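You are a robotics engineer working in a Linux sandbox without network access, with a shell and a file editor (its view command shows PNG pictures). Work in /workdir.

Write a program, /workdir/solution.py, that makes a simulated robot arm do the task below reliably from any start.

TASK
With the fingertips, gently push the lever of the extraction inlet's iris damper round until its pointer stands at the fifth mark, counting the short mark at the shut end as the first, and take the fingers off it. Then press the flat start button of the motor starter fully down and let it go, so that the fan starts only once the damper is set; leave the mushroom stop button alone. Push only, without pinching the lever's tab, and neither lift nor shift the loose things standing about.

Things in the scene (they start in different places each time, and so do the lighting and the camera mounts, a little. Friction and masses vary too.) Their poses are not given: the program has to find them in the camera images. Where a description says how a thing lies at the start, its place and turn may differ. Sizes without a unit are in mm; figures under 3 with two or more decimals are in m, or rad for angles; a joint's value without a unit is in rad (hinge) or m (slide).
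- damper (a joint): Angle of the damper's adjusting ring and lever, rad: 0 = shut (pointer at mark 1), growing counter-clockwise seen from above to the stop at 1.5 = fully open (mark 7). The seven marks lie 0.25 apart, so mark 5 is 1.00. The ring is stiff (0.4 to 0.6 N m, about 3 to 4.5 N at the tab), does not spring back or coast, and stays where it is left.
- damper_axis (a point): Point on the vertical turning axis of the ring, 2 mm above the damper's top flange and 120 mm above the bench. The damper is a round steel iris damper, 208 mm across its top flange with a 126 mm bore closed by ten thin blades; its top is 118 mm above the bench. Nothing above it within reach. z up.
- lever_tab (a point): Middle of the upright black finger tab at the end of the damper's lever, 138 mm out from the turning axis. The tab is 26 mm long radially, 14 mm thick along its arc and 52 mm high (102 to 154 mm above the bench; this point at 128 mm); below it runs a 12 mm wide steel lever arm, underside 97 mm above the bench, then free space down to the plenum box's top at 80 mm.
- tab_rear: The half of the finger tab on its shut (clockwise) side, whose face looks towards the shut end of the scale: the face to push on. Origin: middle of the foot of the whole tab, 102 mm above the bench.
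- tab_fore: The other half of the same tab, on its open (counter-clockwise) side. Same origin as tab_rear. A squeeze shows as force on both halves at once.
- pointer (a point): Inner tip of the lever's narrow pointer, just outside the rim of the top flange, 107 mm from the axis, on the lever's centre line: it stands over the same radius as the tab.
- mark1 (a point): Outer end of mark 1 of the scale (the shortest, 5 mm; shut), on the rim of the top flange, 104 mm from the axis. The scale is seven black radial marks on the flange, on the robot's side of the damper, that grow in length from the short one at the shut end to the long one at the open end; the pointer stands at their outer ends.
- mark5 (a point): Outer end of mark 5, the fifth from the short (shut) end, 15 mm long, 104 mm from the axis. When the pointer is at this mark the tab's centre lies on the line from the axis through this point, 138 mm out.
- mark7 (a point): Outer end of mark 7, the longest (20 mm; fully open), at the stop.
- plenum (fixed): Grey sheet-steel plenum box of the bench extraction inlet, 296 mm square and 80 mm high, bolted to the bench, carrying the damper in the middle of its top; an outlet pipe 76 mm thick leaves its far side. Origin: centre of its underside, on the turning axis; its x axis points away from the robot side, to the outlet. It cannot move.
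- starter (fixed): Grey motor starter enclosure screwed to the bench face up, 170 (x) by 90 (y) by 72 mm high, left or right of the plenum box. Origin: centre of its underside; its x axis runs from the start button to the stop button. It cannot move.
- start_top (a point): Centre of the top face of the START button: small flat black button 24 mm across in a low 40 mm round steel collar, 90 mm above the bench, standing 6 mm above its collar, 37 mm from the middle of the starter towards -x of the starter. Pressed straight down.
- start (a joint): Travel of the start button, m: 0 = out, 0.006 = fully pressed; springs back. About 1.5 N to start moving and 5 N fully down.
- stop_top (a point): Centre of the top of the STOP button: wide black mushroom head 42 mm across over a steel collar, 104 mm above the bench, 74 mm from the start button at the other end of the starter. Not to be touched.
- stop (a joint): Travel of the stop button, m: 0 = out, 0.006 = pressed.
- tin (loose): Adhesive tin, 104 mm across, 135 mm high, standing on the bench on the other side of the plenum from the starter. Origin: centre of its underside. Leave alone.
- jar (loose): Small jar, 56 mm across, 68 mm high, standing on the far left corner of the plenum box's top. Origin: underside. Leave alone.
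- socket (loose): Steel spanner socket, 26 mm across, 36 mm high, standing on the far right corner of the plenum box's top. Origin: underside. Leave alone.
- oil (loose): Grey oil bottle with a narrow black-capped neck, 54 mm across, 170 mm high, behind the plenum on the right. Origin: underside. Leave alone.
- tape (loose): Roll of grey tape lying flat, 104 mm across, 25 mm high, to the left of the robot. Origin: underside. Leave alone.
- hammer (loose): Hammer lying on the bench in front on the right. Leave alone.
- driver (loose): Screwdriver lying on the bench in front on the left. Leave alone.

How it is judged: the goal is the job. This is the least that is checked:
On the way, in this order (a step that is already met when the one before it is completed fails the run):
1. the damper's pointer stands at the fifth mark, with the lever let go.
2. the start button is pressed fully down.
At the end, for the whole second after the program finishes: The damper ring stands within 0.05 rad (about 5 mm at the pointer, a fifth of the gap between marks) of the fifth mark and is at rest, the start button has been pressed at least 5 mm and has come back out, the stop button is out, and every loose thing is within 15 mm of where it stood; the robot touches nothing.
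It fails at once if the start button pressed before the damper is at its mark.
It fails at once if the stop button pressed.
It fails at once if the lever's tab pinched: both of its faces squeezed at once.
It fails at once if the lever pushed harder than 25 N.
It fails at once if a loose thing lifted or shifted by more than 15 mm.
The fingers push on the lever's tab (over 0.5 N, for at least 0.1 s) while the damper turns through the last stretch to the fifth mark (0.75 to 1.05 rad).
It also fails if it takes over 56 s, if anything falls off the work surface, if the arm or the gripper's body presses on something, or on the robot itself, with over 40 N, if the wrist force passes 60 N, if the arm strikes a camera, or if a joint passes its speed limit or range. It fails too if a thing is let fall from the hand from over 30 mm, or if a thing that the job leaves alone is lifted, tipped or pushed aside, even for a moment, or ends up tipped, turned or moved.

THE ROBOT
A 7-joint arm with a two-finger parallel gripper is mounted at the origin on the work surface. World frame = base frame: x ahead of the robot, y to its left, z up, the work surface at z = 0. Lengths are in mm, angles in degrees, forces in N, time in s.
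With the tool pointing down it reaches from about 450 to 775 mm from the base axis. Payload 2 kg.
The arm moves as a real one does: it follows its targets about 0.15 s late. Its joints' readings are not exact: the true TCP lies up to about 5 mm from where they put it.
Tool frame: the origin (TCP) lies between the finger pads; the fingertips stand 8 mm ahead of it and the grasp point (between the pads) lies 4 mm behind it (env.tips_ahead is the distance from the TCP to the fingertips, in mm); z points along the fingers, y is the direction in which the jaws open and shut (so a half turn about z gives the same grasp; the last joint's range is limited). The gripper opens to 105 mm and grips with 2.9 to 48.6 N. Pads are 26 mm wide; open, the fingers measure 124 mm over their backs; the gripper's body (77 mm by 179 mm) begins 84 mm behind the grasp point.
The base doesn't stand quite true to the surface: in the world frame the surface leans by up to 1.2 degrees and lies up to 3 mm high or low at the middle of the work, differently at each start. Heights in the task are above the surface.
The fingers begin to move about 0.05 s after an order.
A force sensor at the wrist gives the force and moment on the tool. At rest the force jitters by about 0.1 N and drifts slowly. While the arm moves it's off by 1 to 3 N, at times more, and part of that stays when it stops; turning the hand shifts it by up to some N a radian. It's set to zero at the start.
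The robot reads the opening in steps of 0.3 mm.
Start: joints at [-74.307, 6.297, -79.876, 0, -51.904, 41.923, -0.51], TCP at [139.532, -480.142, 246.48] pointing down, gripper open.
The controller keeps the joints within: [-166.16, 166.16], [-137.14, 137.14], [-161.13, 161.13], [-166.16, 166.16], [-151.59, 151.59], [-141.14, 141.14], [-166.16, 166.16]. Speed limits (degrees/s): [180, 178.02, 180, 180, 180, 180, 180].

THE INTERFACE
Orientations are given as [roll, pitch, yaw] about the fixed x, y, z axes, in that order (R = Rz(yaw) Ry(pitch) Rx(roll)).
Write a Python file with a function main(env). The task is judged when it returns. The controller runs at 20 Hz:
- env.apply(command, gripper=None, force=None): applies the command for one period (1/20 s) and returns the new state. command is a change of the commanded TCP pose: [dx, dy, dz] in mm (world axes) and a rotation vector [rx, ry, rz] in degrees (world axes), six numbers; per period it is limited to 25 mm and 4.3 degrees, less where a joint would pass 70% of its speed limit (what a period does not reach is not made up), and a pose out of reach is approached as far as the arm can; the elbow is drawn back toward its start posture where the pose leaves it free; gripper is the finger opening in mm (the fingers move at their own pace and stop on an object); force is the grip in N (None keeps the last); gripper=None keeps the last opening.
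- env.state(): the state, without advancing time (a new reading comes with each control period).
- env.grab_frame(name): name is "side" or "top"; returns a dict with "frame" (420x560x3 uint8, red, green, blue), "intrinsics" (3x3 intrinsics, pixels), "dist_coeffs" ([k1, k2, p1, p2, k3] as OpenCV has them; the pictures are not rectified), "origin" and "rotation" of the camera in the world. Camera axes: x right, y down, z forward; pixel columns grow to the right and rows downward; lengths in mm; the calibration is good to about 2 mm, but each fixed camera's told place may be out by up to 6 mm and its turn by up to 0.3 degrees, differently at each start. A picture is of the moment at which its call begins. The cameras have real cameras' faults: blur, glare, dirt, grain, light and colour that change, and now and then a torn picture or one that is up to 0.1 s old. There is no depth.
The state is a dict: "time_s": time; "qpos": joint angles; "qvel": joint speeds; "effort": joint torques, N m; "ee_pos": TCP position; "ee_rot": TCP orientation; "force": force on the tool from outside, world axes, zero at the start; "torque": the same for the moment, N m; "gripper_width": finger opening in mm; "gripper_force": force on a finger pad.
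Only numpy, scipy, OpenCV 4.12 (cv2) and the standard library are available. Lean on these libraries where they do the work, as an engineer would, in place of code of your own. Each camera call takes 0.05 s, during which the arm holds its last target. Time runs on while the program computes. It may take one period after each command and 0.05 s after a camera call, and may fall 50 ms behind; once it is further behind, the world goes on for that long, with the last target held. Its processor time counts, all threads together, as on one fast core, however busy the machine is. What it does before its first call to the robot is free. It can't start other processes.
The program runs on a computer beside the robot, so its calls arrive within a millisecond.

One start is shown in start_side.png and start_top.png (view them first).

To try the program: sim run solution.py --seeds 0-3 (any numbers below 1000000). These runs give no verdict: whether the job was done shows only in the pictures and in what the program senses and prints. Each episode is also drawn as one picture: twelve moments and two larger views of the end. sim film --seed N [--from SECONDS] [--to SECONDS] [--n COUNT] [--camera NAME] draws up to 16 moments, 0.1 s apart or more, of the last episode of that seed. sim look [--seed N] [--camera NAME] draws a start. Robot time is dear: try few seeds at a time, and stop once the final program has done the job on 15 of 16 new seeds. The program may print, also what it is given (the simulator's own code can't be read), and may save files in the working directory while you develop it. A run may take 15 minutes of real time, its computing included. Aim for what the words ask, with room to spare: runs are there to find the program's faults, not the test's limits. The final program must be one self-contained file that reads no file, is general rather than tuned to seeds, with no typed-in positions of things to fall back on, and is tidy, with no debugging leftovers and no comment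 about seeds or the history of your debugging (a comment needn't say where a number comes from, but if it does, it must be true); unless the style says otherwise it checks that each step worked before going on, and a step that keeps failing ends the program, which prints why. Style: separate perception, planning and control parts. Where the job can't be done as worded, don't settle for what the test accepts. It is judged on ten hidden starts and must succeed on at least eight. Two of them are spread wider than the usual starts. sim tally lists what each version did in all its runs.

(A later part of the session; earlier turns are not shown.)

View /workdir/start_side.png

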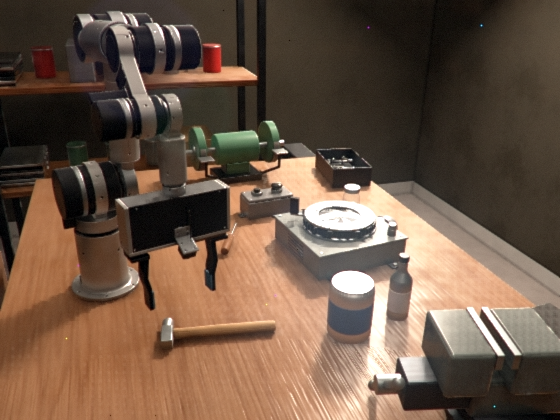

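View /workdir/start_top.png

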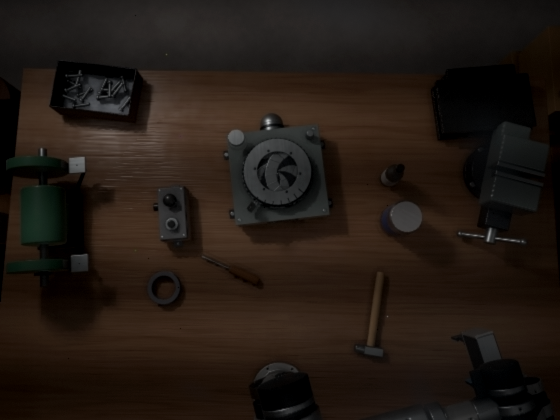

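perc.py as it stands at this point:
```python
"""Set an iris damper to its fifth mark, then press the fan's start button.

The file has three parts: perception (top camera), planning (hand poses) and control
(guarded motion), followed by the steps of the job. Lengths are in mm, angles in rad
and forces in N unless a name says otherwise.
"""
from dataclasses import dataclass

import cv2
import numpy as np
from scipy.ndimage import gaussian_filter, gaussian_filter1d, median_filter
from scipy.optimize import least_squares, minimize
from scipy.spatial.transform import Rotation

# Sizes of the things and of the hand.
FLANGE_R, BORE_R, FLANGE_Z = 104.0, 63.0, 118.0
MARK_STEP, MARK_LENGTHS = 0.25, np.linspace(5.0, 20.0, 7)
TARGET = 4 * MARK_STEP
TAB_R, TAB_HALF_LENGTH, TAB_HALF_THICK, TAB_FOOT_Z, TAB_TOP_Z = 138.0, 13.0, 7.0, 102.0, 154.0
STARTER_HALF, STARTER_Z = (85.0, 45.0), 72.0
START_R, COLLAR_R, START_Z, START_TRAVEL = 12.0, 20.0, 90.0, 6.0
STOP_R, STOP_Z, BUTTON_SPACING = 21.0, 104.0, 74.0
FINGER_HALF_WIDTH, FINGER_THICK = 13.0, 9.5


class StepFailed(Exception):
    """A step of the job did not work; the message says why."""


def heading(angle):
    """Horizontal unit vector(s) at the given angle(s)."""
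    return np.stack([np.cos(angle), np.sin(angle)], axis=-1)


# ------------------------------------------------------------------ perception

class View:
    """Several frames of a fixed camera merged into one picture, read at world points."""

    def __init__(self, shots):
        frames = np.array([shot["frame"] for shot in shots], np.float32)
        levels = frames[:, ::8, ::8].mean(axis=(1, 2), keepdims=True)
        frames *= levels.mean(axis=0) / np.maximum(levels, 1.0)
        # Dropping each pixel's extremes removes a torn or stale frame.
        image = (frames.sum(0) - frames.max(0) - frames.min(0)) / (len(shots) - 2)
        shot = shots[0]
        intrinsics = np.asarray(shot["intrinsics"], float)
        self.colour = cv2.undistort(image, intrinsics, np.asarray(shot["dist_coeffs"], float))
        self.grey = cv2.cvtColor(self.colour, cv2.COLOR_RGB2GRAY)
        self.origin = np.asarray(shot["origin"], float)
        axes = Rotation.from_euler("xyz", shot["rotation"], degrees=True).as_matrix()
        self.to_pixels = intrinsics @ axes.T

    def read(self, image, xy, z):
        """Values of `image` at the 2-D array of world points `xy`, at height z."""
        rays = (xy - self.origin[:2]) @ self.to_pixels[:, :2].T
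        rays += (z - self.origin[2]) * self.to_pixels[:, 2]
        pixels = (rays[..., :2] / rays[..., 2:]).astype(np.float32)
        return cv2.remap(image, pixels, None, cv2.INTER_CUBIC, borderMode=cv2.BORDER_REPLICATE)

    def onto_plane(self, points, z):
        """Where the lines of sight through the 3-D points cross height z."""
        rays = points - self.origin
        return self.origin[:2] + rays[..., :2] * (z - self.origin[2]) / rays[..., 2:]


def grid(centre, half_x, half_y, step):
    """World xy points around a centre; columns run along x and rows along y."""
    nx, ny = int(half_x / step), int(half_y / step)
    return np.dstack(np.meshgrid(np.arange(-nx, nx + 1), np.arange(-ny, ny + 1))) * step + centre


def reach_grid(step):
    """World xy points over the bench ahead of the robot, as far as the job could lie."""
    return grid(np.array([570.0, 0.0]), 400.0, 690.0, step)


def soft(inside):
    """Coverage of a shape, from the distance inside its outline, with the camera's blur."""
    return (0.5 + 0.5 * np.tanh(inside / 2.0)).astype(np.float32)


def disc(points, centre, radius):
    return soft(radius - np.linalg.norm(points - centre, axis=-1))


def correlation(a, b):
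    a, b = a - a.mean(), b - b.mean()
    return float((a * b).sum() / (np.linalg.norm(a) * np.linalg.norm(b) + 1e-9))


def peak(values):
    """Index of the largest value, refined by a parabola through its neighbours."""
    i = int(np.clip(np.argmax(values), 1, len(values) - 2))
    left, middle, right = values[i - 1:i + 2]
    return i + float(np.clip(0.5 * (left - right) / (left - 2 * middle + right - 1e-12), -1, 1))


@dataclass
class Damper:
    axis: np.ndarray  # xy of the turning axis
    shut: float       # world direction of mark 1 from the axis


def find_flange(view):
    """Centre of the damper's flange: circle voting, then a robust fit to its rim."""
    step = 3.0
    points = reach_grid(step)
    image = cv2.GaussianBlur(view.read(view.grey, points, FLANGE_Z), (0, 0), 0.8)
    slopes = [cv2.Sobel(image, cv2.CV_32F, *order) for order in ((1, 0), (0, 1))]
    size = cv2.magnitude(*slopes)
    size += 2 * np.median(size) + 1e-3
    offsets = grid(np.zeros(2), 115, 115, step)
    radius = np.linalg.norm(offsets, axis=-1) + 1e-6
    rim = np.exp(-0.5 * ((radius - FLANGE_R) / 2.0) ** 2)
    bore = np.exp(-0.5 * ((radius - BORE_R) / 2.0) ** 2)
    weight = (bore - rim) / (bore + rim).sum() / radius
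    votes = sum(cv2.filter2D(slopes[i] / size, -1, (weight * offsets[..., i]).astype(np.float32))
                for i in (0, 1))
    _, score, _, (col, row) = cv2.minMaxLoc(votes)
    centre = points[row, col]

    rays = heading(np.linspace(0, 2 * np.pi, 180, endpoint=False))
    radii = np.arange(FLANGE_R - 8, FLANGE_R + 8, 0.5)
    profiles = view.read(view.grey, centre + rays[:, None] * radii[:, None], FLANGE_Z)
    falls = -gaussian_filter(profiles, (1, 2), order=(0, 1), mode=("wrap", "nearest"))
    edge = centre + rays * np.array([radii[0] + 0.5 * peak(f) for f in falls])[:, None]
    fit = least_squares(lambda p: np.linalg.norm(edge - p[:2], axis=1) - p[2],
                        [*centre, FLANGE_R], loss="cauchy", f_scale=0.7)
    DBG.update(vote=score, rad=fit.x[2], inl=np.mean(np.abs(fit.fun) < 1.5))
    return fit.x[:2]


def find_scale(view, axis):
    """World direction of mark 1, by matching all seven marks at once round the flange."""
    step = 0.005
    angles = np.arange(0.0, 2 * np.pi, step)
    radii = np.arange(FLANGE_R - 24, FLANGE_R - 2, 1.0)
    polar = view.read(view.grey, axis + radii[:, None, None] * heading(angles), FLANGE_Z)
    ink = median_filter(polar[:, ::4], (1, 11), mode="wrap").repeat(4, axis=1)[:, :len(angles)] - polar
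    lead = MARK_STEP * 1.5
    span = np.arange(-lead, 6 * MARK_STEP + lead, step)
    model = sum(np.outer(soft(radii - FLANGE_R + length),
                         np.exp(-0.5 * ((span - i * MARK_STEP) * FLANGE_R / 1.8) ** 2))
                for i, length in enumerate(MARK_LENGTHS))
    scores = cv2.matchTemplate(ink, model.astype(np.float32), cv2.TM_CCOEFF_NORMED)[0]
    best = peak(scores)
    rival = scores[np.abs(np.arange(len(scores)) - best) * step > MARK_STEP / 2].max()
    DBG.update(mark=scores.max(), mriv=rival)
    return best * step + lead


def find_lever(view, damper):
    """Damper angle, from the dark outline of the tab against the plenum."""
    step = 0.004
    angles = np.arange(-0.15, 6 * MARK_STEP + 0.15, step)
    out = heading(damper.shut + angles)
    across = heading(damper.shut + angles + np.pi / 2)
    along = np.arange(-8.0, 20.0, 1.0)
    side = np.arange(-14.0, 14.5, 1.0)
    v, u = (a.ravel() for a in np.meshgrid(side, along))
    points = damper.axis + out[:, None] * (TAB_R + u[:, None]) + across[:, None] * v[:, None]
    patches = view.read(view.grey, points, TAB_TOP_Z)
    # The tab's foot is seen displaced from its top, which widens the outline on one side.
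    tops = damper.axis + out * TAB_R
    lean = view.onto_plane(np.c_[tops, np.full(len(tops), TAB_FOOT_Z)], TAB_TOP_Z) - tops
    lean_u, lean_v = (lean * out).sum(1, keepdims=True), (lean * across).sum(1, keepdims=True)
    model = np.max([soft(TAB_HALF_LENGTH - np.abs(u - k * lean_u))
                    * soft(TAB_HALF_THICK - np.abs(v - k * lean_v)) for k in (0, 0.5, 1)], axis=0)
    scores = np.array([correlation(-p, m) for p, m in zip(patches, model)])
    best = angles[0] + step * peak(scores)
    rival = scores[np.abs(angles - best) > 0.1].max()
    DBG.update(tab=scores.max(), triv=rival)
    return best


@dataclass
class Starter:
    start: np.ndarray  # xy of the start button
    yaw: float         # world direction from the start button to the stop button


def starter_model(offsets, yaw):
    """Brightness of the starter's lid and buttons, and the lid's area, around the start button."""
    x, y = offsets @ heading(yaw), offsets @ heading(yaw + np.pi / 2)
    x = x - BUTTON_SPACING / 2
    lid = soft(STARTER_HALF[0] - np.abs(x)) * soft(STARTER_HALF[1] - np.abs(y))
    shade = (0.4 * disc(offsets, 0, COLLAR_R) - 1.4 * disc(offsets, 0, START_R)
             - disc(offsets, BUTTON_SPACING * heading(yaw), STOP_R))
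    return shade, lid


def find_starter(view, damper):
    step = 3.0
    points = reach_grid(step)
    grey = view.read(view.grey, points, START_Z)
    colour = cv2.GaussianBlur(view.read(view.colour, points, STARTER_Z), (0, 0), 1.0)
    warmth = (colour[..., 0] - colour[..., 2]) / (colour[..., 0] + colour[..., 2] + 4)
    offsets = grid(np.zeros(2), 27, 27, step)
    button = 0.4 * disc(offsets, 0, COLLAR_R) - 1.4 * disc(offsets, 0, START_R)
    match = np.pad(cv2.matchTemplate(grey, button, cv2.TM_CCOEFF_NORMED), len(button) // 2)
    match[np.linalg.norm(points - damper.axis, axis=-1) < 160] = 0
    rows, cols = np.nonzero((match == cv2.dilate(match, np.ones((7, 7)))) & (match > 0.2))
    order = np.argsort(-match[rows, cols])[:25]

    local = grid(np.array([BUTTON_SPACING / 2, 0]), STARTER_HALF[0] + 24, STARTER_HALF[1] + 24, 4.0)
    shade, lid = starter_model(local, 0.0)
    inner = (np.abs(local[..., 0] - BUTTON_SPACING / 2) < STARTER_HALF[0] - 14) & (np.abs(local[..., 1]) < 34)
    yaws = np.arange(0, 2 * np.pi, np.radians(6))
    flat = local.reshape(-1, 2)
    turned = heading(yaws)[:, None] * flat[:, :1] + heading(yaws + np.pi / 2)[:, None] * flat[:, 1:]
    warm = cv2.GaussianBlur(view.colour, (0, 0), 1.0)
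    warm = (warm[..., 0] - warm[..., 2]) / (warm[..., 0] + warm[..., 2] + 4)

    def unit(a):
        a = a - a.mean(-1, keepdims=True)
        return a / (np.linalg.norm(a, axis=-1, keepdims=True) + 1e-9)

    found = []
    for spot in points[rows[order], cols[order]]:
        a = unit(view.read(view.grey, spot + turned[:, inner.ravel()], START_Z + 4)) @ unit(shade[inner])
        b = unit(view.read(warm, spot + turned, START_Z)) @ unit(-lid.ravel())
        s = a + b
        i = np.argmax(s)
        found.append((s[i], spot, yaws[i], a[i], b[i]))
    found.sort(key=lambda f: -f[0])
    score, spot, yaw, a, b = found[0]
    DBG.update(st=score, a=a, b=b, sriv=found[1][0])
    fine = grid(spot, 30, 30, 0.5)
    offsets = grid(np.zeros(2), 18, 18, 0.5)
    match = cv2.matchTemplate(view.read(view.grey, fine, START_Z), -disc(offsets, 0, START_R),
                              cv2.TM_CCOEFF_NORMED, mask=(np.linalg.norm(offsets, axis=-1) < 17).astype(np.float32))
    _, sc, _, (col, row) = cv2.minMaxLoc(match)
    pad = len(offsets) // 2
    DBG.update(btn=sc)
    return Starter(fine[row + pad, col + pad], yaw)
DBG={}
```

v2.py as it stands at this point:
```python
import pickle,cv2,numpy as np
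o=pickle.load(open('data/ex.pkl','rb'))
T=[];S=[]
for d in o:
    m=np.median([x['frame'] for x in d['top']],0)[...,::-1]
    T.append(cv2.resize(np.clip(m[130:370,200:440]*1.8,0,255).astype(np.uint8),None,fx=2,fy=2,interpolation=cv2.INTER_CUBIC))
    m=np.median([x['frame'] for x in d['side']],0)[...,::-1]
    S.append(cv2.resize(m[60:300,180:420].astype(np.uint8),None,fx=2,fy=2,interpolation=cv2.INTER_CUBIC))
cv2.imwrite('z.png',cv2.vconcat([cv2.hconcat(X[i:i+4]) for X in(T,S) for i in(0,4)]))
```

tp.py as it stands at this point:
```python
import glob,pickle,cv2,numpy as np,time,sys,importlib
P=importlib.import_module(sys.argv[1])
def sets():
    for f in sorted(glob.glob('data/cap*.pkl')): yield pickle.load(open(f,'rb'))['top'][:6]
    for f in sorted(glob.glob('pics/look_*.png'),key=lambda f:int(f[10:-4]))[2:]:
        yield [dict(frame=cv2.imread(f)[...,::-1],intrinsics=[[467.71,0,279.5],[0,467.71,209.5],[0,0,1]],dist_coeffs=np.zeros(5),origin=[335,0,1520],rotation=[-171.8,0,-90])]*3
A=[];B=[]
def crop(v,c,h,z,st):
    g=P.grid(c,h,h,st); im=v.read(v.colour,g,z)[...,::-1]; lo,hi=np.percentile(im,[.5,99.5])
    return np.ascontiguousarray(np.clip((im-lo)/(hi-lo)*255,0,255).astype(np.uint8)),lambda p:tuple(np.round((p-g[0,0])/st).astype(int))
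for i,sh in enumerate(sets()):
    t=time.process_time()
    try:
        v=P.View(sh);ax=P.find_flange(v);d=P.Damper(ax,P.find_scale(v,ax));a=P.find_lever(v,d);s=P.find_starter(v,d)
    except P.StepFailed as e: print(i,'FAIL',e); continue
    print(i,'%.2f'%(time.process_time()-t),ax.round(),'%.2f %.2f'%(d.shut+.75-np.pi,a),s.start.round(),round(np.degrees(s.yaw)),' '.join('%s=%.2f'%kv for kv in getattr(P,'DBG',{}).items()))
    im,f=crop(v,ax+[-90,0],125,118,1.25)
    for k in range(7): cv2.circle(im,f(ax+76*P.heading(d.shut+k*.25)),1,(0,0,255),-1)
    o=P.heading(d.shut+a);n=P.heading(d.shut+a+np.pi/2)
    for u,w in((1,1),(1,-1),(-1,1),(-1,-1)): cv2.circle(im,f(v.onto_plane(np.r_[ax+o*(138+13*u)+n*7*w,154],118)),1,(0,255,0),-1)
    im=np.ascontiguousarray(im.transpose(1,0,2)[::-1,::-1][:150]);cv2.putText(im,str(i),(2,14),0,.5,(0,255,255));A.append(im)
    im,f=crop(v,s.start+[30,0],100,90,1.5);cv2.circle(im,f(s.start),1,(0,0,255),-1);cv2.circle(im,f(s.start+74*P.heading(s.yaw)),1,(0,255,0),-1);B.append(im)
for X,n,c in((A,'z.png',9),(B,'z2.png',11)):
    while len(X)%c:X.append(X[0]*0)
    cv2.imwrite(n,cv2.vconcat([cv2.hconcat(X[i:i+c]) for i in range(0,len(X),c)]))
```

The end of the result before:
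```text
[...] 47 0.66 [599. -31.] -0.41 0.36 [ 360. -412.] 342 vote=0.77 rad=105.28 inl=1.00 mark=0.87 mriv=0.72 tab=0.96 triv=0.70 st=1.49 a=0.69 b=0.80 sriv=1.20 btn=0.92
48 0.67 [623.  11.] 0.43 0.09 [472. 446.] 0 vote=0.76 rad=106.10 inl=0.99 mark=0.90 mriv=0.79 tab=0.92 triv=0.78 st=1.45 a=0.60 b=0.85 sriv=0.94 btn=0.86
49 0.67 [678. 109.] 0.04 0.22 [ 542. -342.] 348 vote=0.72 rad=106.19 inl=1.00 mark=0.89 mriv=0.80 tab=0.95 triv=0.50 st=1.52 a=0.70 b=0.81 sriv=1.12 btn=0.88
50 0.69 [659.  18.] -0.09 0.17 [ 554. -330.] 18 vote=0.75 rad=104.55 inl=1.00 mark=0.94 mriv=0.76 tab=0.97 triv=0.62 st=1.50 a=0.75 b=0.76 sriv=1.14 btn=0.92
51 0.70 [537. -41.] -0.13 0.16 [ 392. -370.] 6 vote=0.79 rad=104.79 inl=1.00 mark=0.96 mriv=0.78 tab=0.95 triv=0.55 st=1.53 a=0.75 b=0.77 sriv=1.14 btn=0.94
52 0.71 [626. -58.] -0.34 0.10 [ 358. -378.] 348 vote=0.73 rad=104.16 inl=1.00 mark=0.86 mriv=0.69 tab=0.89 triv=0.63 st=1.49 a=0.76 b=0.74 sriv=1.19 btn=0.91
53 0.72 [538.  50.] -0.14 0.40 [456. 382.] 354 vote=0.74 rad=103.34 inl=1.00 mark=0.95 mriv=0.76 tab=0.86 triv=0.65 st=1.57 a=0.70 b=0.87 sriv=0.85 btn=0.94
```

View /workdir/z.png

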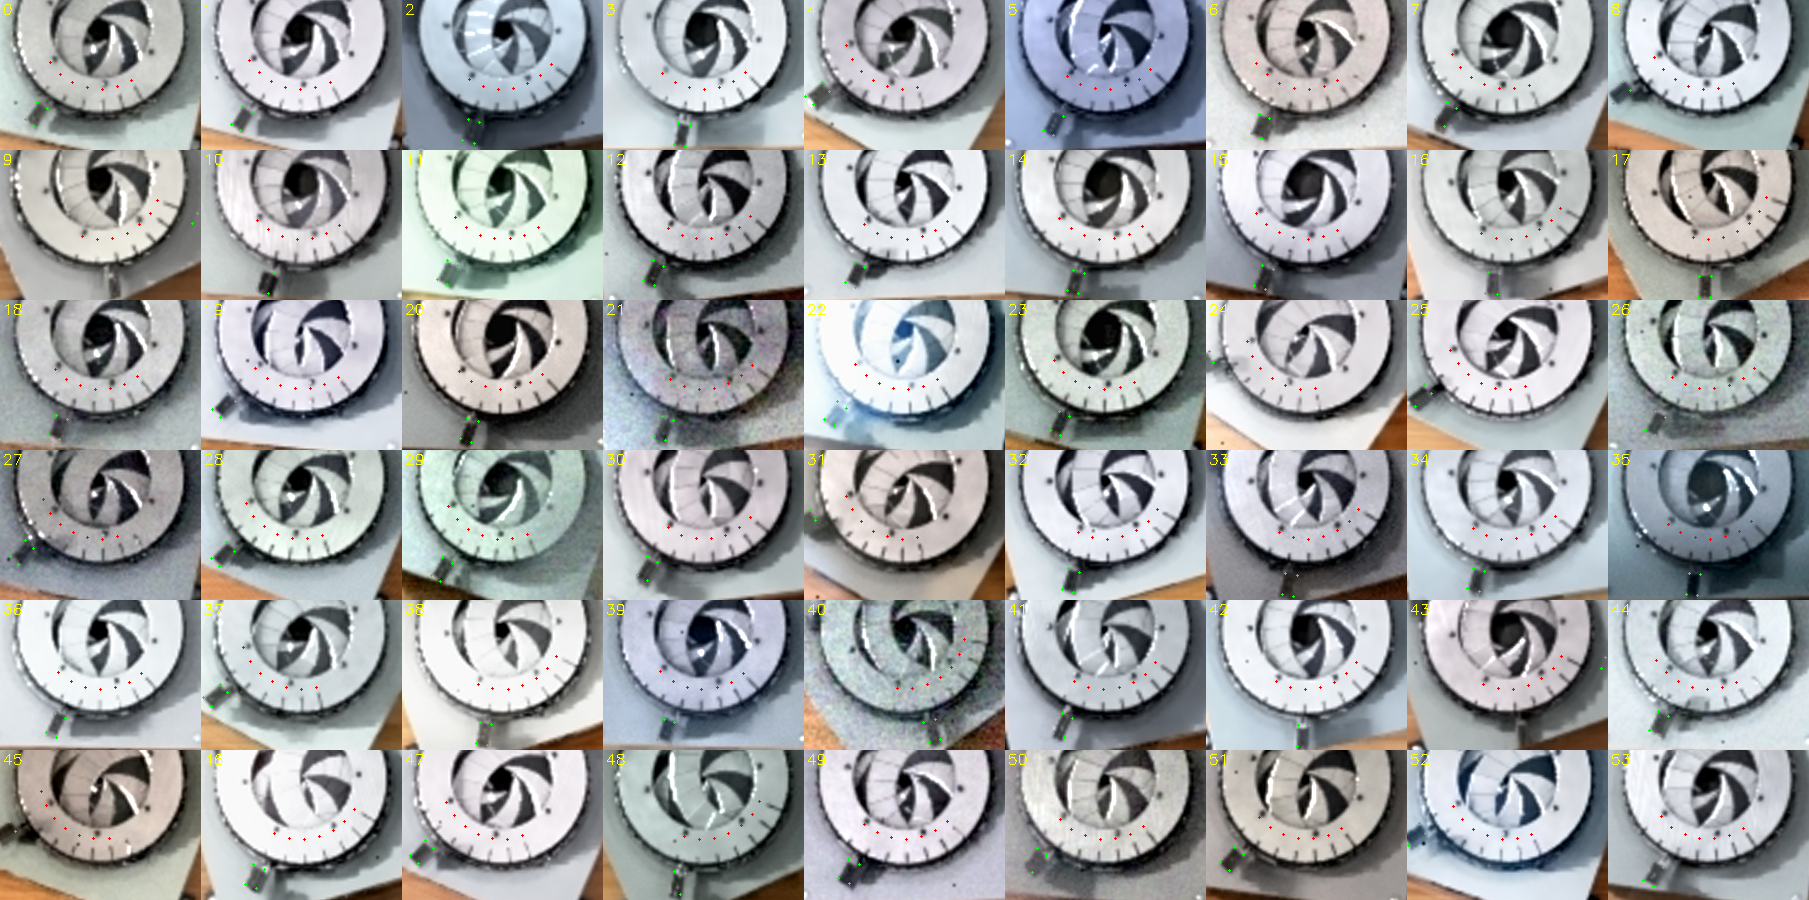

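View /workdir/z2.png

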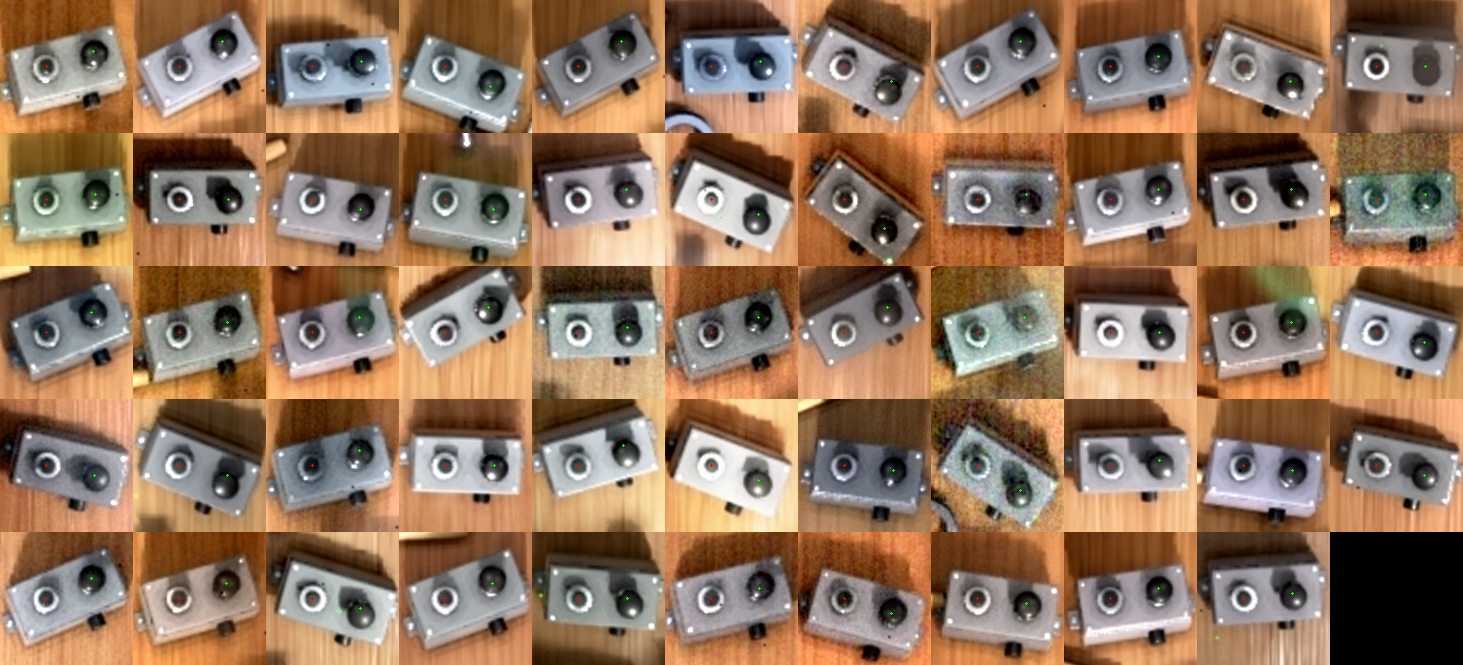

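```bash
cd /workdir; cat > t2.py <<'E'
import re
exec(open('tp.py').read().split('A=[]')[0])
acc=[];Z=[];pol=[]
for i,sh in enumerate(sets()):
    v=P.View(sh);ax=P.find_flange(v);d=P.Damper(ax,P.find_scale(v,ax));a=P.find_lever(v,d)
    def rot(ang,g): return ax+g[...,:1]*P.heading(ang)+g[...,1:]*P.heading(ang+np.pi/2)
    im=v.read(v.grey,rot(d.shut+.75,P.grid(np.zeros(2),190,190,.5)),118);acc.append(im/im.mean())
    an=np.arange(0,2*np.pi,.005);r=np.arange(60,90,1.)
    p=v.read(v.grey,ax+r[:,None,None]*P.heading(an+d.shut),118);pol.append(p/p.mean())
    if i in(9,43,2,29,33,35,38,42,48,12,14,3):
        a={9:.4,43:.5}.get(i,a)
        im=v.read(v.colour,rot(d.shut+a,P.grid(np.array([130,0]),47,47,.25)),154)[...,::-1];lo,hi=np.percentile(im,[.5,99.5])
        Z.append(np.clip((im-lo)/(hi-lo)*255,0,255).astype(np.uint8)[:376,:376])
m=np.mean(acc,0);m=cv2.cvtColor(cv2.normalize(m,None,0,255,cv2.NORM_MINMAX).astype(np.uint8),8)
p=np.mean(pol,0)
for k in range(6):
    q=cv2.GaussianBlur(p,(0,0),1.5)[7:,int(k*209.4)+100:int(k*209.4)+208];rr,cc=np.unravel_index(q.argmin(),q.shape);print(67+rr,(cc+100)*.005,q.min())
Z=cv2.vconcat([cv2.hconcat(Z[i:i+3]) for i in(0,3,6,9)])
cv2.imwrite('z.png',cv2.hconcat([Z,cv2.copyMakeBorder(m,0,len(Z)-len(m),0,0,0)]))
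E
python3 t2.py perc
```

View /workdir/z.png

```text
70 1.035 0.6777308
71 1.035 0.6901414
71 1.035 0.64694875
71 1.035 0.61262804
70 1.035 0.65846175
69 1.035 0.66544545
```

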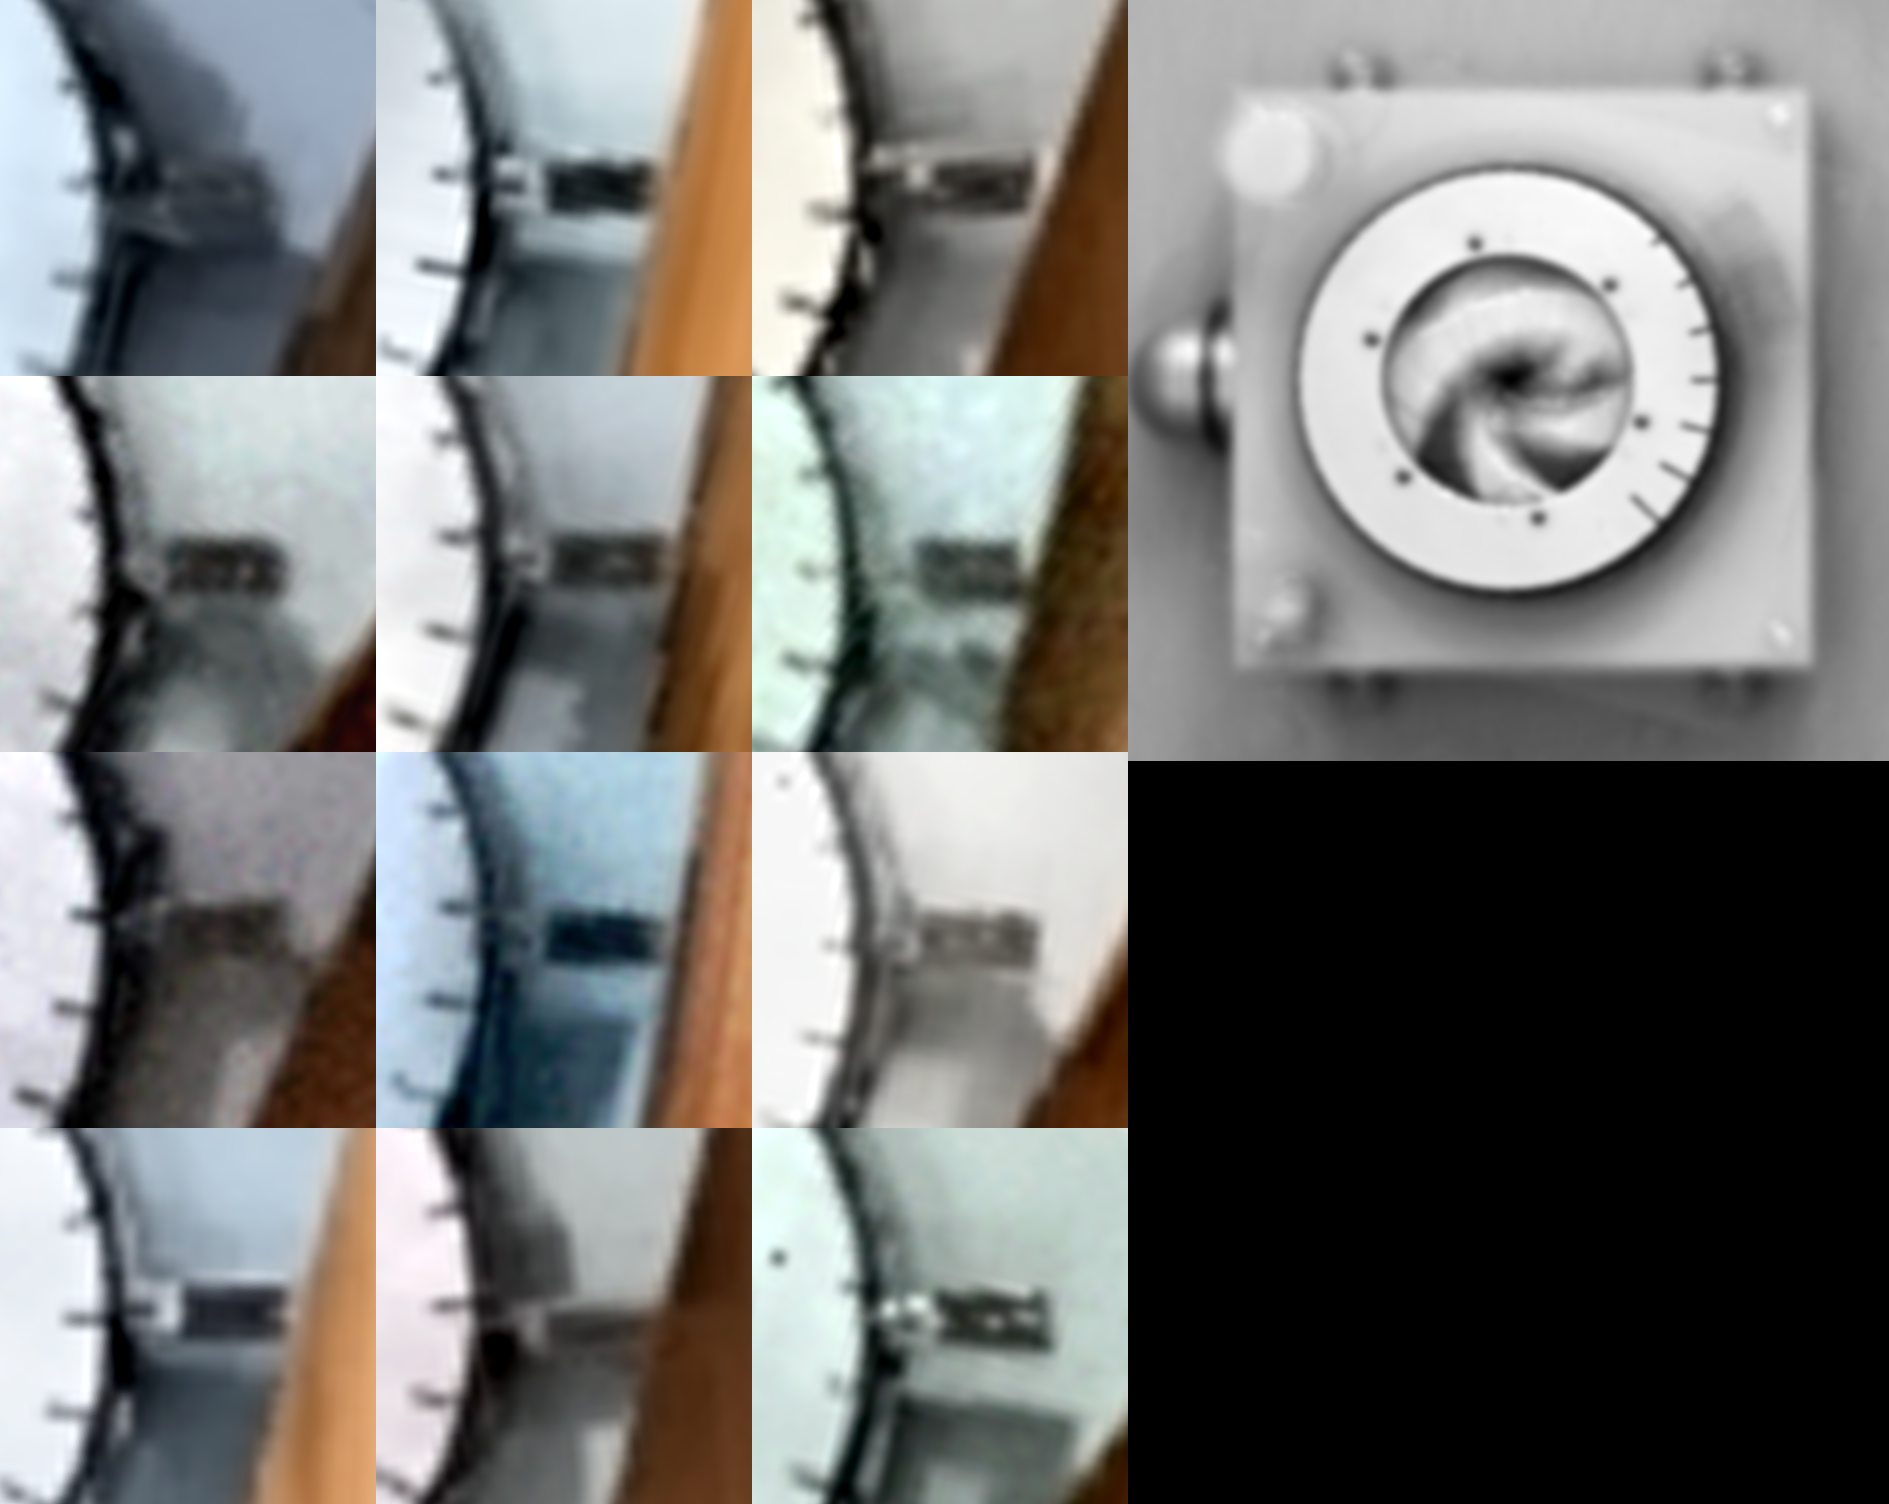

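```bash
cd /workdir; cat > solution.py <<'E'
"""Set an iris damper to its fifth mark, then press the fan's start button.

The parts are perception (top camera), planning (hand poses), control (guarded motion)
and the steps of the job. Lengths are in mm, angles in rad, forces in N, times in s.
"""
from dataclasses import dataclass

import cv2
import numpy as np
from scipy.ndimage import gaussian_filter, median_filter
from scipy.optimize import least_squares
from scipy.spatial.transform import Rotation

# Sizes of the things and of the hand.
FLANGE_R, BORE_R, FLANGE_Z = 104.0, 63.0, 118.0
SCREW_CIRCLE_R, SCREW_COUNT = 70.0, 6  # the flange's screws; one lies in line with mark 1
MARK_STEP, MARK_LENGTHS = 0.25, np.linspace(5.0, 20.0, 7)
TARGET, FULLY_OPEN = 4 * MARK_STEP, 6 * MARK_STEP
TAB_R, TAB_HALF_THICK, TAB_FOOT_Z, TAB_TOP_Z = 138.0, 7.0, 102.0, 154.0
STARTER_HALF_X, STARTER_HALF_Y, STARTER_Z = 85.0, 45.0, 72.0
START_R, COLLAR_R, START_Z = 12.0, 20.0, 90.0
STOP_R, BUTTON_SPACING = 21.0, 74.0
FINGER_HALF_WIDTH, FINGER_THICK = 13.0, 9.5

PERIOD = 0.05
ATTEMPTS = 3


class StepFailed(Exception):
    """A step of the job did not work; the message says why."""


def heading(angle):
    """Horizontal unit vector(s) at the given angle(s)."""
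    return np.stack([np.cos(angle), np.sin(angle)], axis=-1)


def bearing(xy):
    return float(np.arctan2(xy[1], xy[0]))


def wrapped(angle):
    return (angle + np.pi) % (2 * np.pi) - np.pi


@dataclass
class Damper:
    axis: np.ndarray  # xy of the turning axis
    shut: float       # world direction of mark 1 from the axis


@dataclass
class Pose:
    tips: np.ndarray  # point midway between the fingertips
    turn: Rotation


# ---------------------------------------------------------------------- perception

class View:
    """Several frames of a fixed camera merged into one picture, read at world points."""

    def __init__(self, shots):
        frames = np.array([shot["frame"] for shot in shots], np.float32)
        levels = frames[:, ::8, ::8].mean(axis=(1, 2), keepdims=True)
        frames *= levels.mean(axis=0) / np.maximum(levels, 1.0)
        # Dropping each pixel's extremes removes a torn or stale frame.
        image = (frames.sum(0) - frames.max(0) - frames.min(0)) / (len(shots) - 2)
        shot = shots[0]
        intrinsics = np.asarray(shot["intrinsics"], float)
        self.colour = cv2.undistort(image, intrinsics, np.asarray(shot["dist_coeffs"], float))
        self.grey = cv2.cvtColor(self.colour, cv2.COLOR_RGB2GRAY)
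        self.origin = np.asarray(shot["origin"], float)
        axes = Rotation.from_euler("xyz", shot["rotation"], degrees=True).as_matrix()
        self.to_pixels = intrinsics @ axes.T

    def read(self, image, xy, z):
        """Values of `image` at the 2-D array of world points `xy`, at height z."""
        rays = (xy - self.origin[:2]) @ self.to_pixels[:, :2].T
        rays += (z - self.origin[2]) * self.to_pixels[:, 2]
        pixels = (rays[..., :2] / rays[..., 2:]).astype(np.float32)
        return cv2.remap(image, pixels, None, cv2.INTER_CUBIC, borderMode=cv2.BORDER_REPLICATE)

    def onto_plane(self, points, z):
        """Where the lines of sight through the 3-D points cross height z."""
        rays = points - self.origin
        return self.origin[:2] + rays[..., :2] * (z - self.origin[2]) / rays[..., 2:]


def grid(centre, half_x, half_y, step):
    """World xy points around a centre; columns run along x and rows along y."""
    nx, ny = int(half_x / step), int(half_y / step)
    return np.dstack(np.meshgrid(np.arange(-nx, nx + 1), np.arange(-ny, ny + 1))) * step + centre


def reach_grid(step):
    """World xy points covering the arm's reach ahead of its base."""
    return grid(np.array([550.0, 0.0]), 420.0, 720.0, step)


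def soft(inside):
    """Coverage of a shape, from the distance inside its outline, with the camera's blur."""
    return (0.5 + 0.5 * np.tanh(inside / 2.0)).astype(np.float32)


def disc(points, centre, radius):
    return soft(radius - np.linalg.norm(points - centre, axis=-1))


def standardised(rows):
    """Rows with zero mean and unit length, so that dot products are correlations."""
    rows = rows - rows.mean(axis=-1, keepdims=True)
    return rows / (np.linalg.norm(rows, axis=-1, keepdims=True) + 1e-9)


def match(image, model):
    """Correlation of the image with the model centred on each of its pixels."""
    scores = cv2.matchTemplate(image, model, cv2.TM_CCOEFF_NORMED)
    return np.pad(scores, [(size // 2, size // 2) for size in model.shape])


def best_point(points, scores):
    _, score, _, (col, row) = cv2.minMaxLoc(scores)
    return points[row, col], score


def require(condition, complaint):
    if not condition:
        raise StepFailed(complaint)


def find_axis(view):
    """Centre of the damper's flange: circle voting, then a robust fit to its rim."""
    step = 3.0
    points = reach_grid(step)
    image = cv2.GaussianBlur(view.read(view.grey, points, FLANGE_Z), (0, 0), 0.8)
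    slopes = [cv2.Sobel(image, cv2.CV_32F, *order) for order in ((1, 0), (0, 1))]
    size = np.hypot(*slopes)
    size += 2 * np.median(size) + 1e-3
    offsets = grid(0.0, FLANGE_R + 10, FLANGE_R + 10, step)
    radius = np.linalg.norm(offsets, axis=-1) + 1e-6
    rim, bore = (np.exp(-0.5 * ((radius - r) / 2.0) ** 2) for r in (FLANGE_R, BORE_R))
    kernel = (offsets * ((bore - rim) / radius)[..., None]).astype(np.float32)
    votes = sum(cv2.filter2D(slopes[i] / size, -1, kernel[..., i]) for i in (0, 1))
    centre, _ = best_point(points, votes)

    rays = heading(np.linspace(0, 2 * np.pi, 180, endpoint=False))
    radii = np.arange(FLANGE_R - 8, FLANGE_R + 8, 0.25)
    profiles = view.read(view.grey, centre + rays[:, None] * radii[:, None], FLANGE_Z)
    rises = gaussian_filter(profiles, (1, 4), order=(0, 1), mode=("wrap", "nearest"))
    edge = centre + rays * radii[rises.argmin(axis=1), None]
    fit = least_squares(lambda p: np.linalg.norm(edge - p[:2], axis=1) - p[2],
                        [*centre, FLANGE_R], loss="cauchy", f_scale=0.7)
    require(np.mean(np.abs(fit.fun) < 1.5) > 0.6 and abs(fit.x[2] - FLANGE_R) < 4,
            "the damper's flange is not to be seen")
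    return fit.x[:2]


def find_scale(view, axis):
    """World direction of mark 1, by matching the marks and the screws round the flange."""
    count = 1260
    step = 2 * np.pi / count
    angles = step * np.arange(count)

    def ink(radii):
        polar = view.read(view.grey, axis + radii[:, None, None] * heading(angles), FLANGE_Z)
        plain = median_filter(polar[:, ::4], (1, 13), mode="wrap").repeat(4, axis=1)
        return np.maximum(plain - polar, 0)

    def stroke(angle, radius):
        return np.exp(-0.5 * (wrapped(angles - angle) * radius / 1.8) ** 2)

    def match_round(image, model):
        return cv2.matchTemplate(np.hstack([image, image]), model.astype(np.float32),
                                 cv2.TM_CCOEFF_NORMED)[0, :count]

    radii = np.arange(FLANGE_R - 24, FLANGE_R - 2)
    marks = match_round(ink(radii), sum(
        np.outer(soft(radii - FLANGE_R + length), stroke(i * MARK_STEP, FLANGE_R))
        for i, length in enumerate(MARK_LENGTHS)))
    screws = match_round(ink(np.array([SCREW_CIRCLE_R])), sum(
        stroke(i * 2 * np.pi / SCREW_COUNT, SCREW_CIRCLE_R) for i in range(SCREW_COUNT))[None])
    # The screws settle which mark is which; the marks themselves give the angle.
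    both = marks + 0.5 * screws
    near = np.abs(wrapped(angles - angles[both.argmax()])) < MARK_STEP / 2
    DBG.update(mark=marks[near].max(), margin=both.max() - both[~near].max())
    require(marks[near].max() > 0.35 and both.max() > both[~near].max() + 0.08,
            "the marks of the scale cannot be told apart")
    return angles[near][marks[near].argmax()]


def find_lever(view, damper, low, high):
    """Damper angle between low and high from the tab's two long edges, or None if unclear."""
    step = 0.002
    angles = np.arange(low, high, step)
    out, across = heading(damper.shut + angles), heading(damper.shut + angles + np.pi / 2)
    tops = damper.axis + TAB_R * out
    # The tab's foot is seen displaced from its top, which widens its outline on one side.
    feet = view.onto_plane(np.c_[tops, np.full(len(tops), TAB_FOOT_Z)], TAB_TOP_Z)
    lean = ((feet - tops) * across).sum(axis=1)
    along = np.arange(-7.0, 8.0)[:, None]

    def brightness(offset):
        line = (tops + offset[:, None] * across)[:, None] + along * out[:, None]
        return np.maximum(view.read(view.grey, line, TAB_TOP_Z).mean(axis=1), 1.0)

    contrasts = []
    for side in (-1, 1):
        edge = side * (TAB_HALF_THICK + np.maximum(side * lean, 0))
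        contrasts.append(np.log(brightness(edge + 2 * side) / brightness(edge - 2 * side)))
    scores = np.sqrt(np.prod(np.maximum(contrasts, 0), axis=0))
    best = scores.argmax()
    rival = scores[np.abs(angles - angles[best]) > 0.04].max()
    DBG.update(tab=scores[best], triv=rival, c0=contrasts[0][best], c1=contrasts[1][best])
    if scores[best] < max(0.04, 1.5 * rival):
        return None
    return float(angles[best])


def start_button_model(offsets):
    """Brightness of the black start button in its steel collar."""
    return 0.4 * disc(offsets, 0.0, COLLAR_R) - 1.4 * disc(offsets, 0.0, START_R)


def find_start_button(view, damper):
    """xy of the start button: the collared disc that fits a grey lid with a mushroom head."""
    step = 3.0
    points = reach_grid(step)
    scores = match(view.read(view.grey, points, START_Z), start_button_model(grid(0.0, 27, 27, step)))
    scores[np.linalg.norm(points - damper.axis, axis=-1) < TAB_R + COLLAR_R] = 0
    peaks = scores == cv2.dilate(scores, np.ones((7, 7)))
    spots = points[peaks][np.argsort(-scores[peaks])[:25]]

    middle = np.array([BUTTON_SPACING / 2, 0.0])
    local = grid(middle, STARTER_HALF_X + 24, STARTER_HALF_Y + 24, 4.0).reshape(-1, 2)
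    inside = ([STARTER_HALF_X, STARTER_HALF_Y] - np.abs(local - middle)).min(axis=1)
    on_lid = inside > 12
    buttons = standardised((start_button_model(local) - disc(local, 2 * middle, STOP_R))[on_lid])
    lid = standardised(soft(inside))
    yaws = np.radians(np.arange(0, 360, 6))
    turned = heading(yaws)[:, None] * local[:, :1] + heading(yaws + np.pi / 2)[:, None] * local[:, 1:]
    red, _, blue = cv2.split(cv2.GaussianBlur(view.colour, (0, 0), 1.0))
    greyness = (blue - red) / (blue + red + 4)
    fits = np.array([np.max(standardised(view.read(view.grey, spot + turned[:, on_lid], START_Z)) @ buttons
                            + standardised(view.read(greyness, spot + turned, STARTER_Z)) @ lid)
                     for spot in spots])
    second, first = np.sort(fits)[-2:]
    DBG.update(st=first, sriv=second)
    require(first > 1.0 and first > second + 0.05, "the start button cannot be made out")

    points = grid(spots[fits.argmax()], 24, 24, 0.5)
    model = start_button_model(grid(0.0, 17, 17, 0.5))
    return best_point(points, match(view.read(view.grey, points, START_Z), model))[0]


def finger_outline(view, pose, opening, points):
    """Coverage of the two fingers' ends on a grid at the height of their tips."""
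    fine = 4
    step = (points[0, 1, 0] - points[0, 0, 0]) / fine
    cover = np.zeros((fine * (points.shape[0] - 1) + 1, fine * (points.shape[1] - 1) + 1), np.float32)
    for side in (-1, 1):
        corners = [(x, side * (opening / 2 + y), z) for x in (-FINGER_HALF_WIDTH, FINGER_HALF_WIDTH)
                   for y in (0, FINGER_THICK) for z in (0, -60)]
        seen = view.onto_plane(pose.tips + pose.turn.apply(corners), pose.tips[2])
        hull = cv2.convexHull(np.round((seen - points[0, 0]) / step).astype(np.int32))
        cv2.fillConvexPoly(cover, hull, 1.0)
    return cv2.GaussianBlur(cover, (0, 0), 1.5 / step)[::fine, ::fine]


def find_hand_offset(sightings):
    """How far in xy the camera sees the fingertips from where the arm reports them.

    Takes two (view, pose, opening) sightings that differ only in the opening, so that
    the difference of the pictures holds nothing but the fingers.
    """
    tips = sightings[0][1].tips
    step, half_x, half_y, search = 0.5, 55, 24, 25
    points = grid(tips[:2], half_x + search, half_y + search, step)
    images, models = [], []
    for view, pose, opening in sightings:
        # Both the black fingers and their blue pads are dark in this mix; wood is bright.
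        image = view.read(view.colour[..., 0] - 0.5 * view.colour[..., 2], points, tips[2])
        images.append(image / max(np.median(image), 1.0))
        models.append(finger_outline(view, pose, opening, grid(tips[:2], half_x, half_y, step)))
    seen, score = best_point(points, match(images[0] - images[1], models[1] - models[0]))
    offset = seen - tips[:2]
    DBG.update(hand=score)
    require(score > 0.6 and np.abs(offset).max() < search - 2, "the fingertips are not to be seen")
    return offset


# ------------------------------------------------------------------------ planning

TRAVEL_Z = 205.0     # fingertips clear of the tallest loose thing
PUSH_Z = 132.0       # fingertips on the tab's upper half, above the flange and the pointer
STAND_OFF = 0.11     # gap between the finger and the tab while the hand comes down or goes up
FIRST_AIM = TARGET - 0.15
FINGER_LEAD = (TAB_HALF_THICK + FINGER_THICK) / TAB_R  # from the hand's middle to the tab's


def upright(xy, z, facing):
    """Fingers straight down, the jaws across the direction `facing`."""
    return Pose(np.array([*xy, z]), Rotation.from_euler("xyz", [np.pi, 0, facing + np.pi]))


def showing_pose(attempt):
    """Hand tilted on its side so that the top camera sees the fingers; each attempt elsewhere."""
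    pose = upright([340.0 - 15 * attempt, -70.0 - 60 * attempt], TRAVEL_Z + 10, -np.pi / 2)
    return Pose(pose.tips, Rotation.from_euler("x", np.pi / 4) * pose.turn)


def lever_pose(damper, angle, z):
    """Fingertips on the tab's circle at a damper angle, their backs square to the arc."""
    direction = damper.shut + angle
    return upright(damper.axis + TAB_R * heading(direction), z, direction + np.pi)


def lever_angle(damper, tips):
    """Damper angle at which the fingertips stand."""
    return wrapped(bearing(tips[:2] - damper.axis) - damper.shut)


def button_pose(button, z):
    return upright(button, z, bearing(button))


def parking_pose(damper, button):
    """Arm swung to the starter's side, out of the top camera's view of the damper."""
    centre = bearing(damper.axis)
    swing = centre + np.copysign(0.75, bearing(button) - centre)
    return upright(520.0 * heading(swing), TRAVEL_Z, swing)


def eased(duration):
    """Fractions of a smooth move, one for each control period."""
    t = np.linspace(0, 1, max(int(np.ceil(duration / PERIOD)), 6) + 1)[1:]
    return t * t * (3 - 2 * t)


def swing_path(start, goal, speed, turn_speed=1.2):
    """Path that swings round the base, so that the hand keeps its distance from it."""
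    a, b = (np.array([np.hypot(*p.tips[:2]), bearing(p.tips), p.tips[2]]) for p in (start, goal))
    turn = (goal.turn * start.turn.inv()).as_rotvec()
    length = np.linalg.norm((b - a) * [1, max(a[0], b[0]), 1])
    path = []
    for k in eased(1.5 * max(length / speed, np.linalg.norm(turn) / turn_speed)):
        radius, swing, z = a + k * (b - a)
        path.append(Pose(np.array([*(radius * heading(swing)), z]),
                         Rotation.from_rotvec(k * turn) * start.turn))
    return path


def arc_path(damper, start, goal, speed):
    """Path along the tab's circle between two damper angles."""
    return [lever_pose(damper, start + k * (goal - start), PUSH_Z)
            for k in eased(1.5 * TAB_R * abs(goal - start) / speed)]


# ------------------------------------------------------------------------- control

class Arm:
    """Moves the fingertips along paths and watches the wrist force."""

    def __init__(self, env):
        self.env = env
        self.state = env.state()
        self.target = self.pose
        self.rest_force = np.zeros(3)

    @property
    def time(self):
        return self.state["time_s"]

    @property
    def pose(self):
        turn = Rotation.from_euler("xyz", self.state["ee_rot"], degrees=True)
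        return Pose(self.state["ee_pos"] + turn.apply([0, 0, self.env.tips_ahead]), turn)

    @property
    def force(self):
        return self.state["force"] - self.rest_force

    def step(self, pose, opening=None):
        ahead = [0, 0, self.env.tips_ahead]
        shift = pose.tips - pose.turn.apply(ahead) - self.target.tips + self.target.turn.apply(ahead)
        turn = (pose.turn * self.target.turn.inv()).as_rotvec(degrees=True)
        self.state = self.env.apply(np.r_[shift, turn], gripper=opening)
        self.target = pose

    def hold(self, duration, opening=None):
        for _ in range(round(duration / PERIOD)):
            self.step(self.target, opening)

    def follow(self, path, force_limit):
        """Runs a path; if the force passes the limit, goes back a little along it and fails."""
        for i, pose in enumerate(path):
            self.step(pose)
            force = np.linalg.norm(self.force)
            if force > force_limit:
                for earlier in path[max(i - 10, 0):i][::-1]:
                    self.step(earlier)
                raise StepFailed(f"the hand met {force:.0f} N where it should not")

    def move(self, goal, speed=420.0, force_limit=15.0):
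        self.follow(swing_path(self.target, goal, speed), force_limit)

    def settle(self):
        """Comes to rest in free air, makes up any lost motion and takes the force's zero."""
        goal = self.target
        for _ in range(ATTEMPTS):
            self.hold(0.3)
            if np.linalg.norm(self.pose.tips - goal.tips) < 2.5:
                self.rest_force = self.state["force"].copy()
                return
            self.hold(0.2)
            self.target = self.pose
            self.move(goal)
        raise StepFailed(f"the hand cannot reach {goal.tips.round()}")

    def rise(self):
        """Lifts the hand straight up to the travel height."""
        tips = self.target.tips
        goal = Pose(np.array([*tips[:2], max(tips[2], TRAVEL_Z)]), self.target.turn)
        self.move(goal, speed=220.0, force_limit=np.inf)

    def set_opening(self, opening):
        for _ in range(40):
            self.hold(PERIOD, opening)
            if abs(self.state["gripper_width"] - opening) < 1.5:
                self.hold(0.15)
                return
        raise StepFailed(f"the fingers do not move to an opening of {opening:.0f} mm")

    def look(self, frames=8):
        view = View([self.env.grab_frame("top") for _ in range(frames)])
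        self.state = self.env.state()
        return view


# ------------------------------------------------------------------------- the job

def with_retries(name, action):
    for attempt in range(ATTEMPTS):
        try:
            return action(attempt)
        except StepFailed as failure:
            print(f"{name}, attempt {attempt + 1}: {failure}")
    raise StepFailed(f"{name} failed {ATTEMPTS} times")


def survey(arm):
    """The damper and the start button, as the camera places them."""
    view = arm.look(frames=10)
    axis = find_axis(view)
    damper = Damper(axis, find_scale(view, axis))
    return damper, find_start_button(view, damper)


def calibrate(arm, attempt):
    """Offset from the arm's coordinates to the camera's. Leaves the fingers shut."""
    arm.hold(PERIOD, opening=60.0)
    arm.move(showing_pose(attempt))
    arm.settle()
    sightings = []
    for opening in (60.0, 0.0):
        arm.set_opening(opening)
        sightings.append((arm.look(frames=6), arm.pose, arm.state["gripper_width"]))
    return find_hand_offset(sightings)


def push_lever(arm, damper, behind, aim):
    """Pushes the tab to `aim`, coming down clear of the damper angle `behind`.

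    Returns the damper angle to which the fingers went, and whether they felt the tab there.
    """
    sense = np.sign(aim - behind)
    start, end = behind - sense * (FINGER_LEAD + STAND_OFF), aim - sense * FINGER_LEAD
    arm.move(lever_pose(damper, start, TRAVEL_Z))
    arm.move(lever_pose(damper, start, TAB_TOP_Z + 15), speed=220.0)
    arm.settle()
    try:
        arm.move(lever_pose(damper, start, PUSH_Z), speed=70.0, force_limit=6.0)
        arm.follow(arc_path(damper, start, end, speed=60.0), force_limit=12.0)
        resistance = -sense * arm.force[:2] @ heading(damper.shut + end + np.pi / 2)
        arm.hold(0.35)
        reached = lever_angle(damper, arm.pose.tips) + sense * FINGER_LEAD
        DBG.update(res=resistance)
        arm.follow(arc_path(damper, end, end - sense * STAND_OFF, speed=60.0), force_limit=12.0)
    finally:
        arm.rise()
    return reached, resistance > 1.5


def set_damper(arm, seen, offset, parking):
    """Pushes the lever short of the mark, then onto it, reading the tab after each push."""
    damper = Damper(seen.axis - offset, seen.shut)
    angle, goal, bias = 0.0, FIRST_AIM, 0.0
    for _ in range(ATTEMPTS):
        reached, felt = push_lever(arm, damper, angle - bias, goal - bias)
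        arm.move(parking)
        arm.settle()
        angle = find_lever(arm.look(), seen, reached - 0.12, reached + 0.12)
        print(arm.time, reached, felt, angle, DBG)
        require(angle is not None, "the lever is not where it was pushed")
        if abs(angle - TARGET) < 0.02:
            return
        goal, bias = TARGET, angle - reached
    raise StepFailed("the lever does not come to stand at the fifth mark")


def press_start(arm, button):
    """Presses the button to its stop and checks its travel by feel."""
    arm.move(button_pose(button, TRAVEL_Z))
    arm.move(button_pose(button, START_Z + 18), speed=200.0)
    arm.settle()
    z = arm.target.tips[2]
    log = []
    try:
        while arm.force[2] < 9.0 and z > START_Z - 22:
            z -= PERIOD * (5.0 if arm.force[2] > 1.0 else 12.0)
            arm.step(button_pose(button, z))
            log.append((z, arm.pose.tips[2], *arm.force))
        for _ in range(8):
            arm.hold(PERIOD)
            log.append((z, arm.pose.tips[2], *arm.force))
        print(arm.state['torque'], arm.state['force'])
        for _ in range(30):
            z += 0.5
            arm.step(button_pose(button, z))
            log.append((z, arm.pose.tips[2], *arm.force))
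    finally:
        arm.rise()
    print(np.round(log, 2))


def main(env):
    arm = Arm(env)
    try:
        damper, button = with_retries("survey", lambda _: survey(arm))
        offset = with_retries("calibration", lambda attempt: calibrate(arm, attempt))
        print(arm.time, damper, button, offset)
        set_damper(arm, damper, offset, parking_pose(damper, button))
        with_retries("start button", lambda _: press_start(arm, button - offset))
    except StepFailed as failure:
        print(f"Stopped: {failure}.")
    arm.hold(0.3)
DBG = {}
E
sed -i 's/a=P.find_lever(v,d);s=P.find_starter(v,d)/a=P.find_lever(v,d,-.1,1.6) or -1;s=P.find_start_button(v,d)/; s/s.start.round(),round(np.degrees(s.yaw))/s.round()/; s/;cv2.circle(im,f(s.start+74\*P.heading(s.yaw)),1,(0,255,0),-1)//; s/s\.start/s/g' tp.py; python3 tp.py solution
python3 -c "
import pickle,solution as P,numpy as np
o=pickle.load(open('data/ex.pkl','rb'))
def S(d):
    s=d['state'];R=P.Rotation.from_euler('xyz',s['ee_rot'],degrees=True);return P.View(d['top']),P.Pose(s['ee_pos']+R.apply([0,0,8]),R),s['gripper_width']
print(P.find_hand_offset([S(o[4]),S(o[3])]),P.DBG)
exec(open('solution.py').read().replace('0.5, 55, 24, 25','0.5, 24, 55, 25'),P.__dict__)
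print(P.find_hand_offset([S(o[5]),S(o[6])]),P.DBG)
"
```

```text
[-1.  8.] {'hand': 0.9736199975013733}
[-1.   8.5] {'hand': 0.9597112536430359}
Traceback (most recent call last):
  File "/workdir/tp.py", line 14, in <module>
    v=P.View(sh);ax=P.find_flange(v);d=P.Damper(ax,P.find_scale(v,ax));a=P.find_lever(v,d,-.1,1.6) or -1;s=P.find_start_button(v,d)
                    ^^^^^^^^^^^^^
AttributeError: module 'solution' has no attribute 'find_flange'. Did you mean: 'find_scale'?
```

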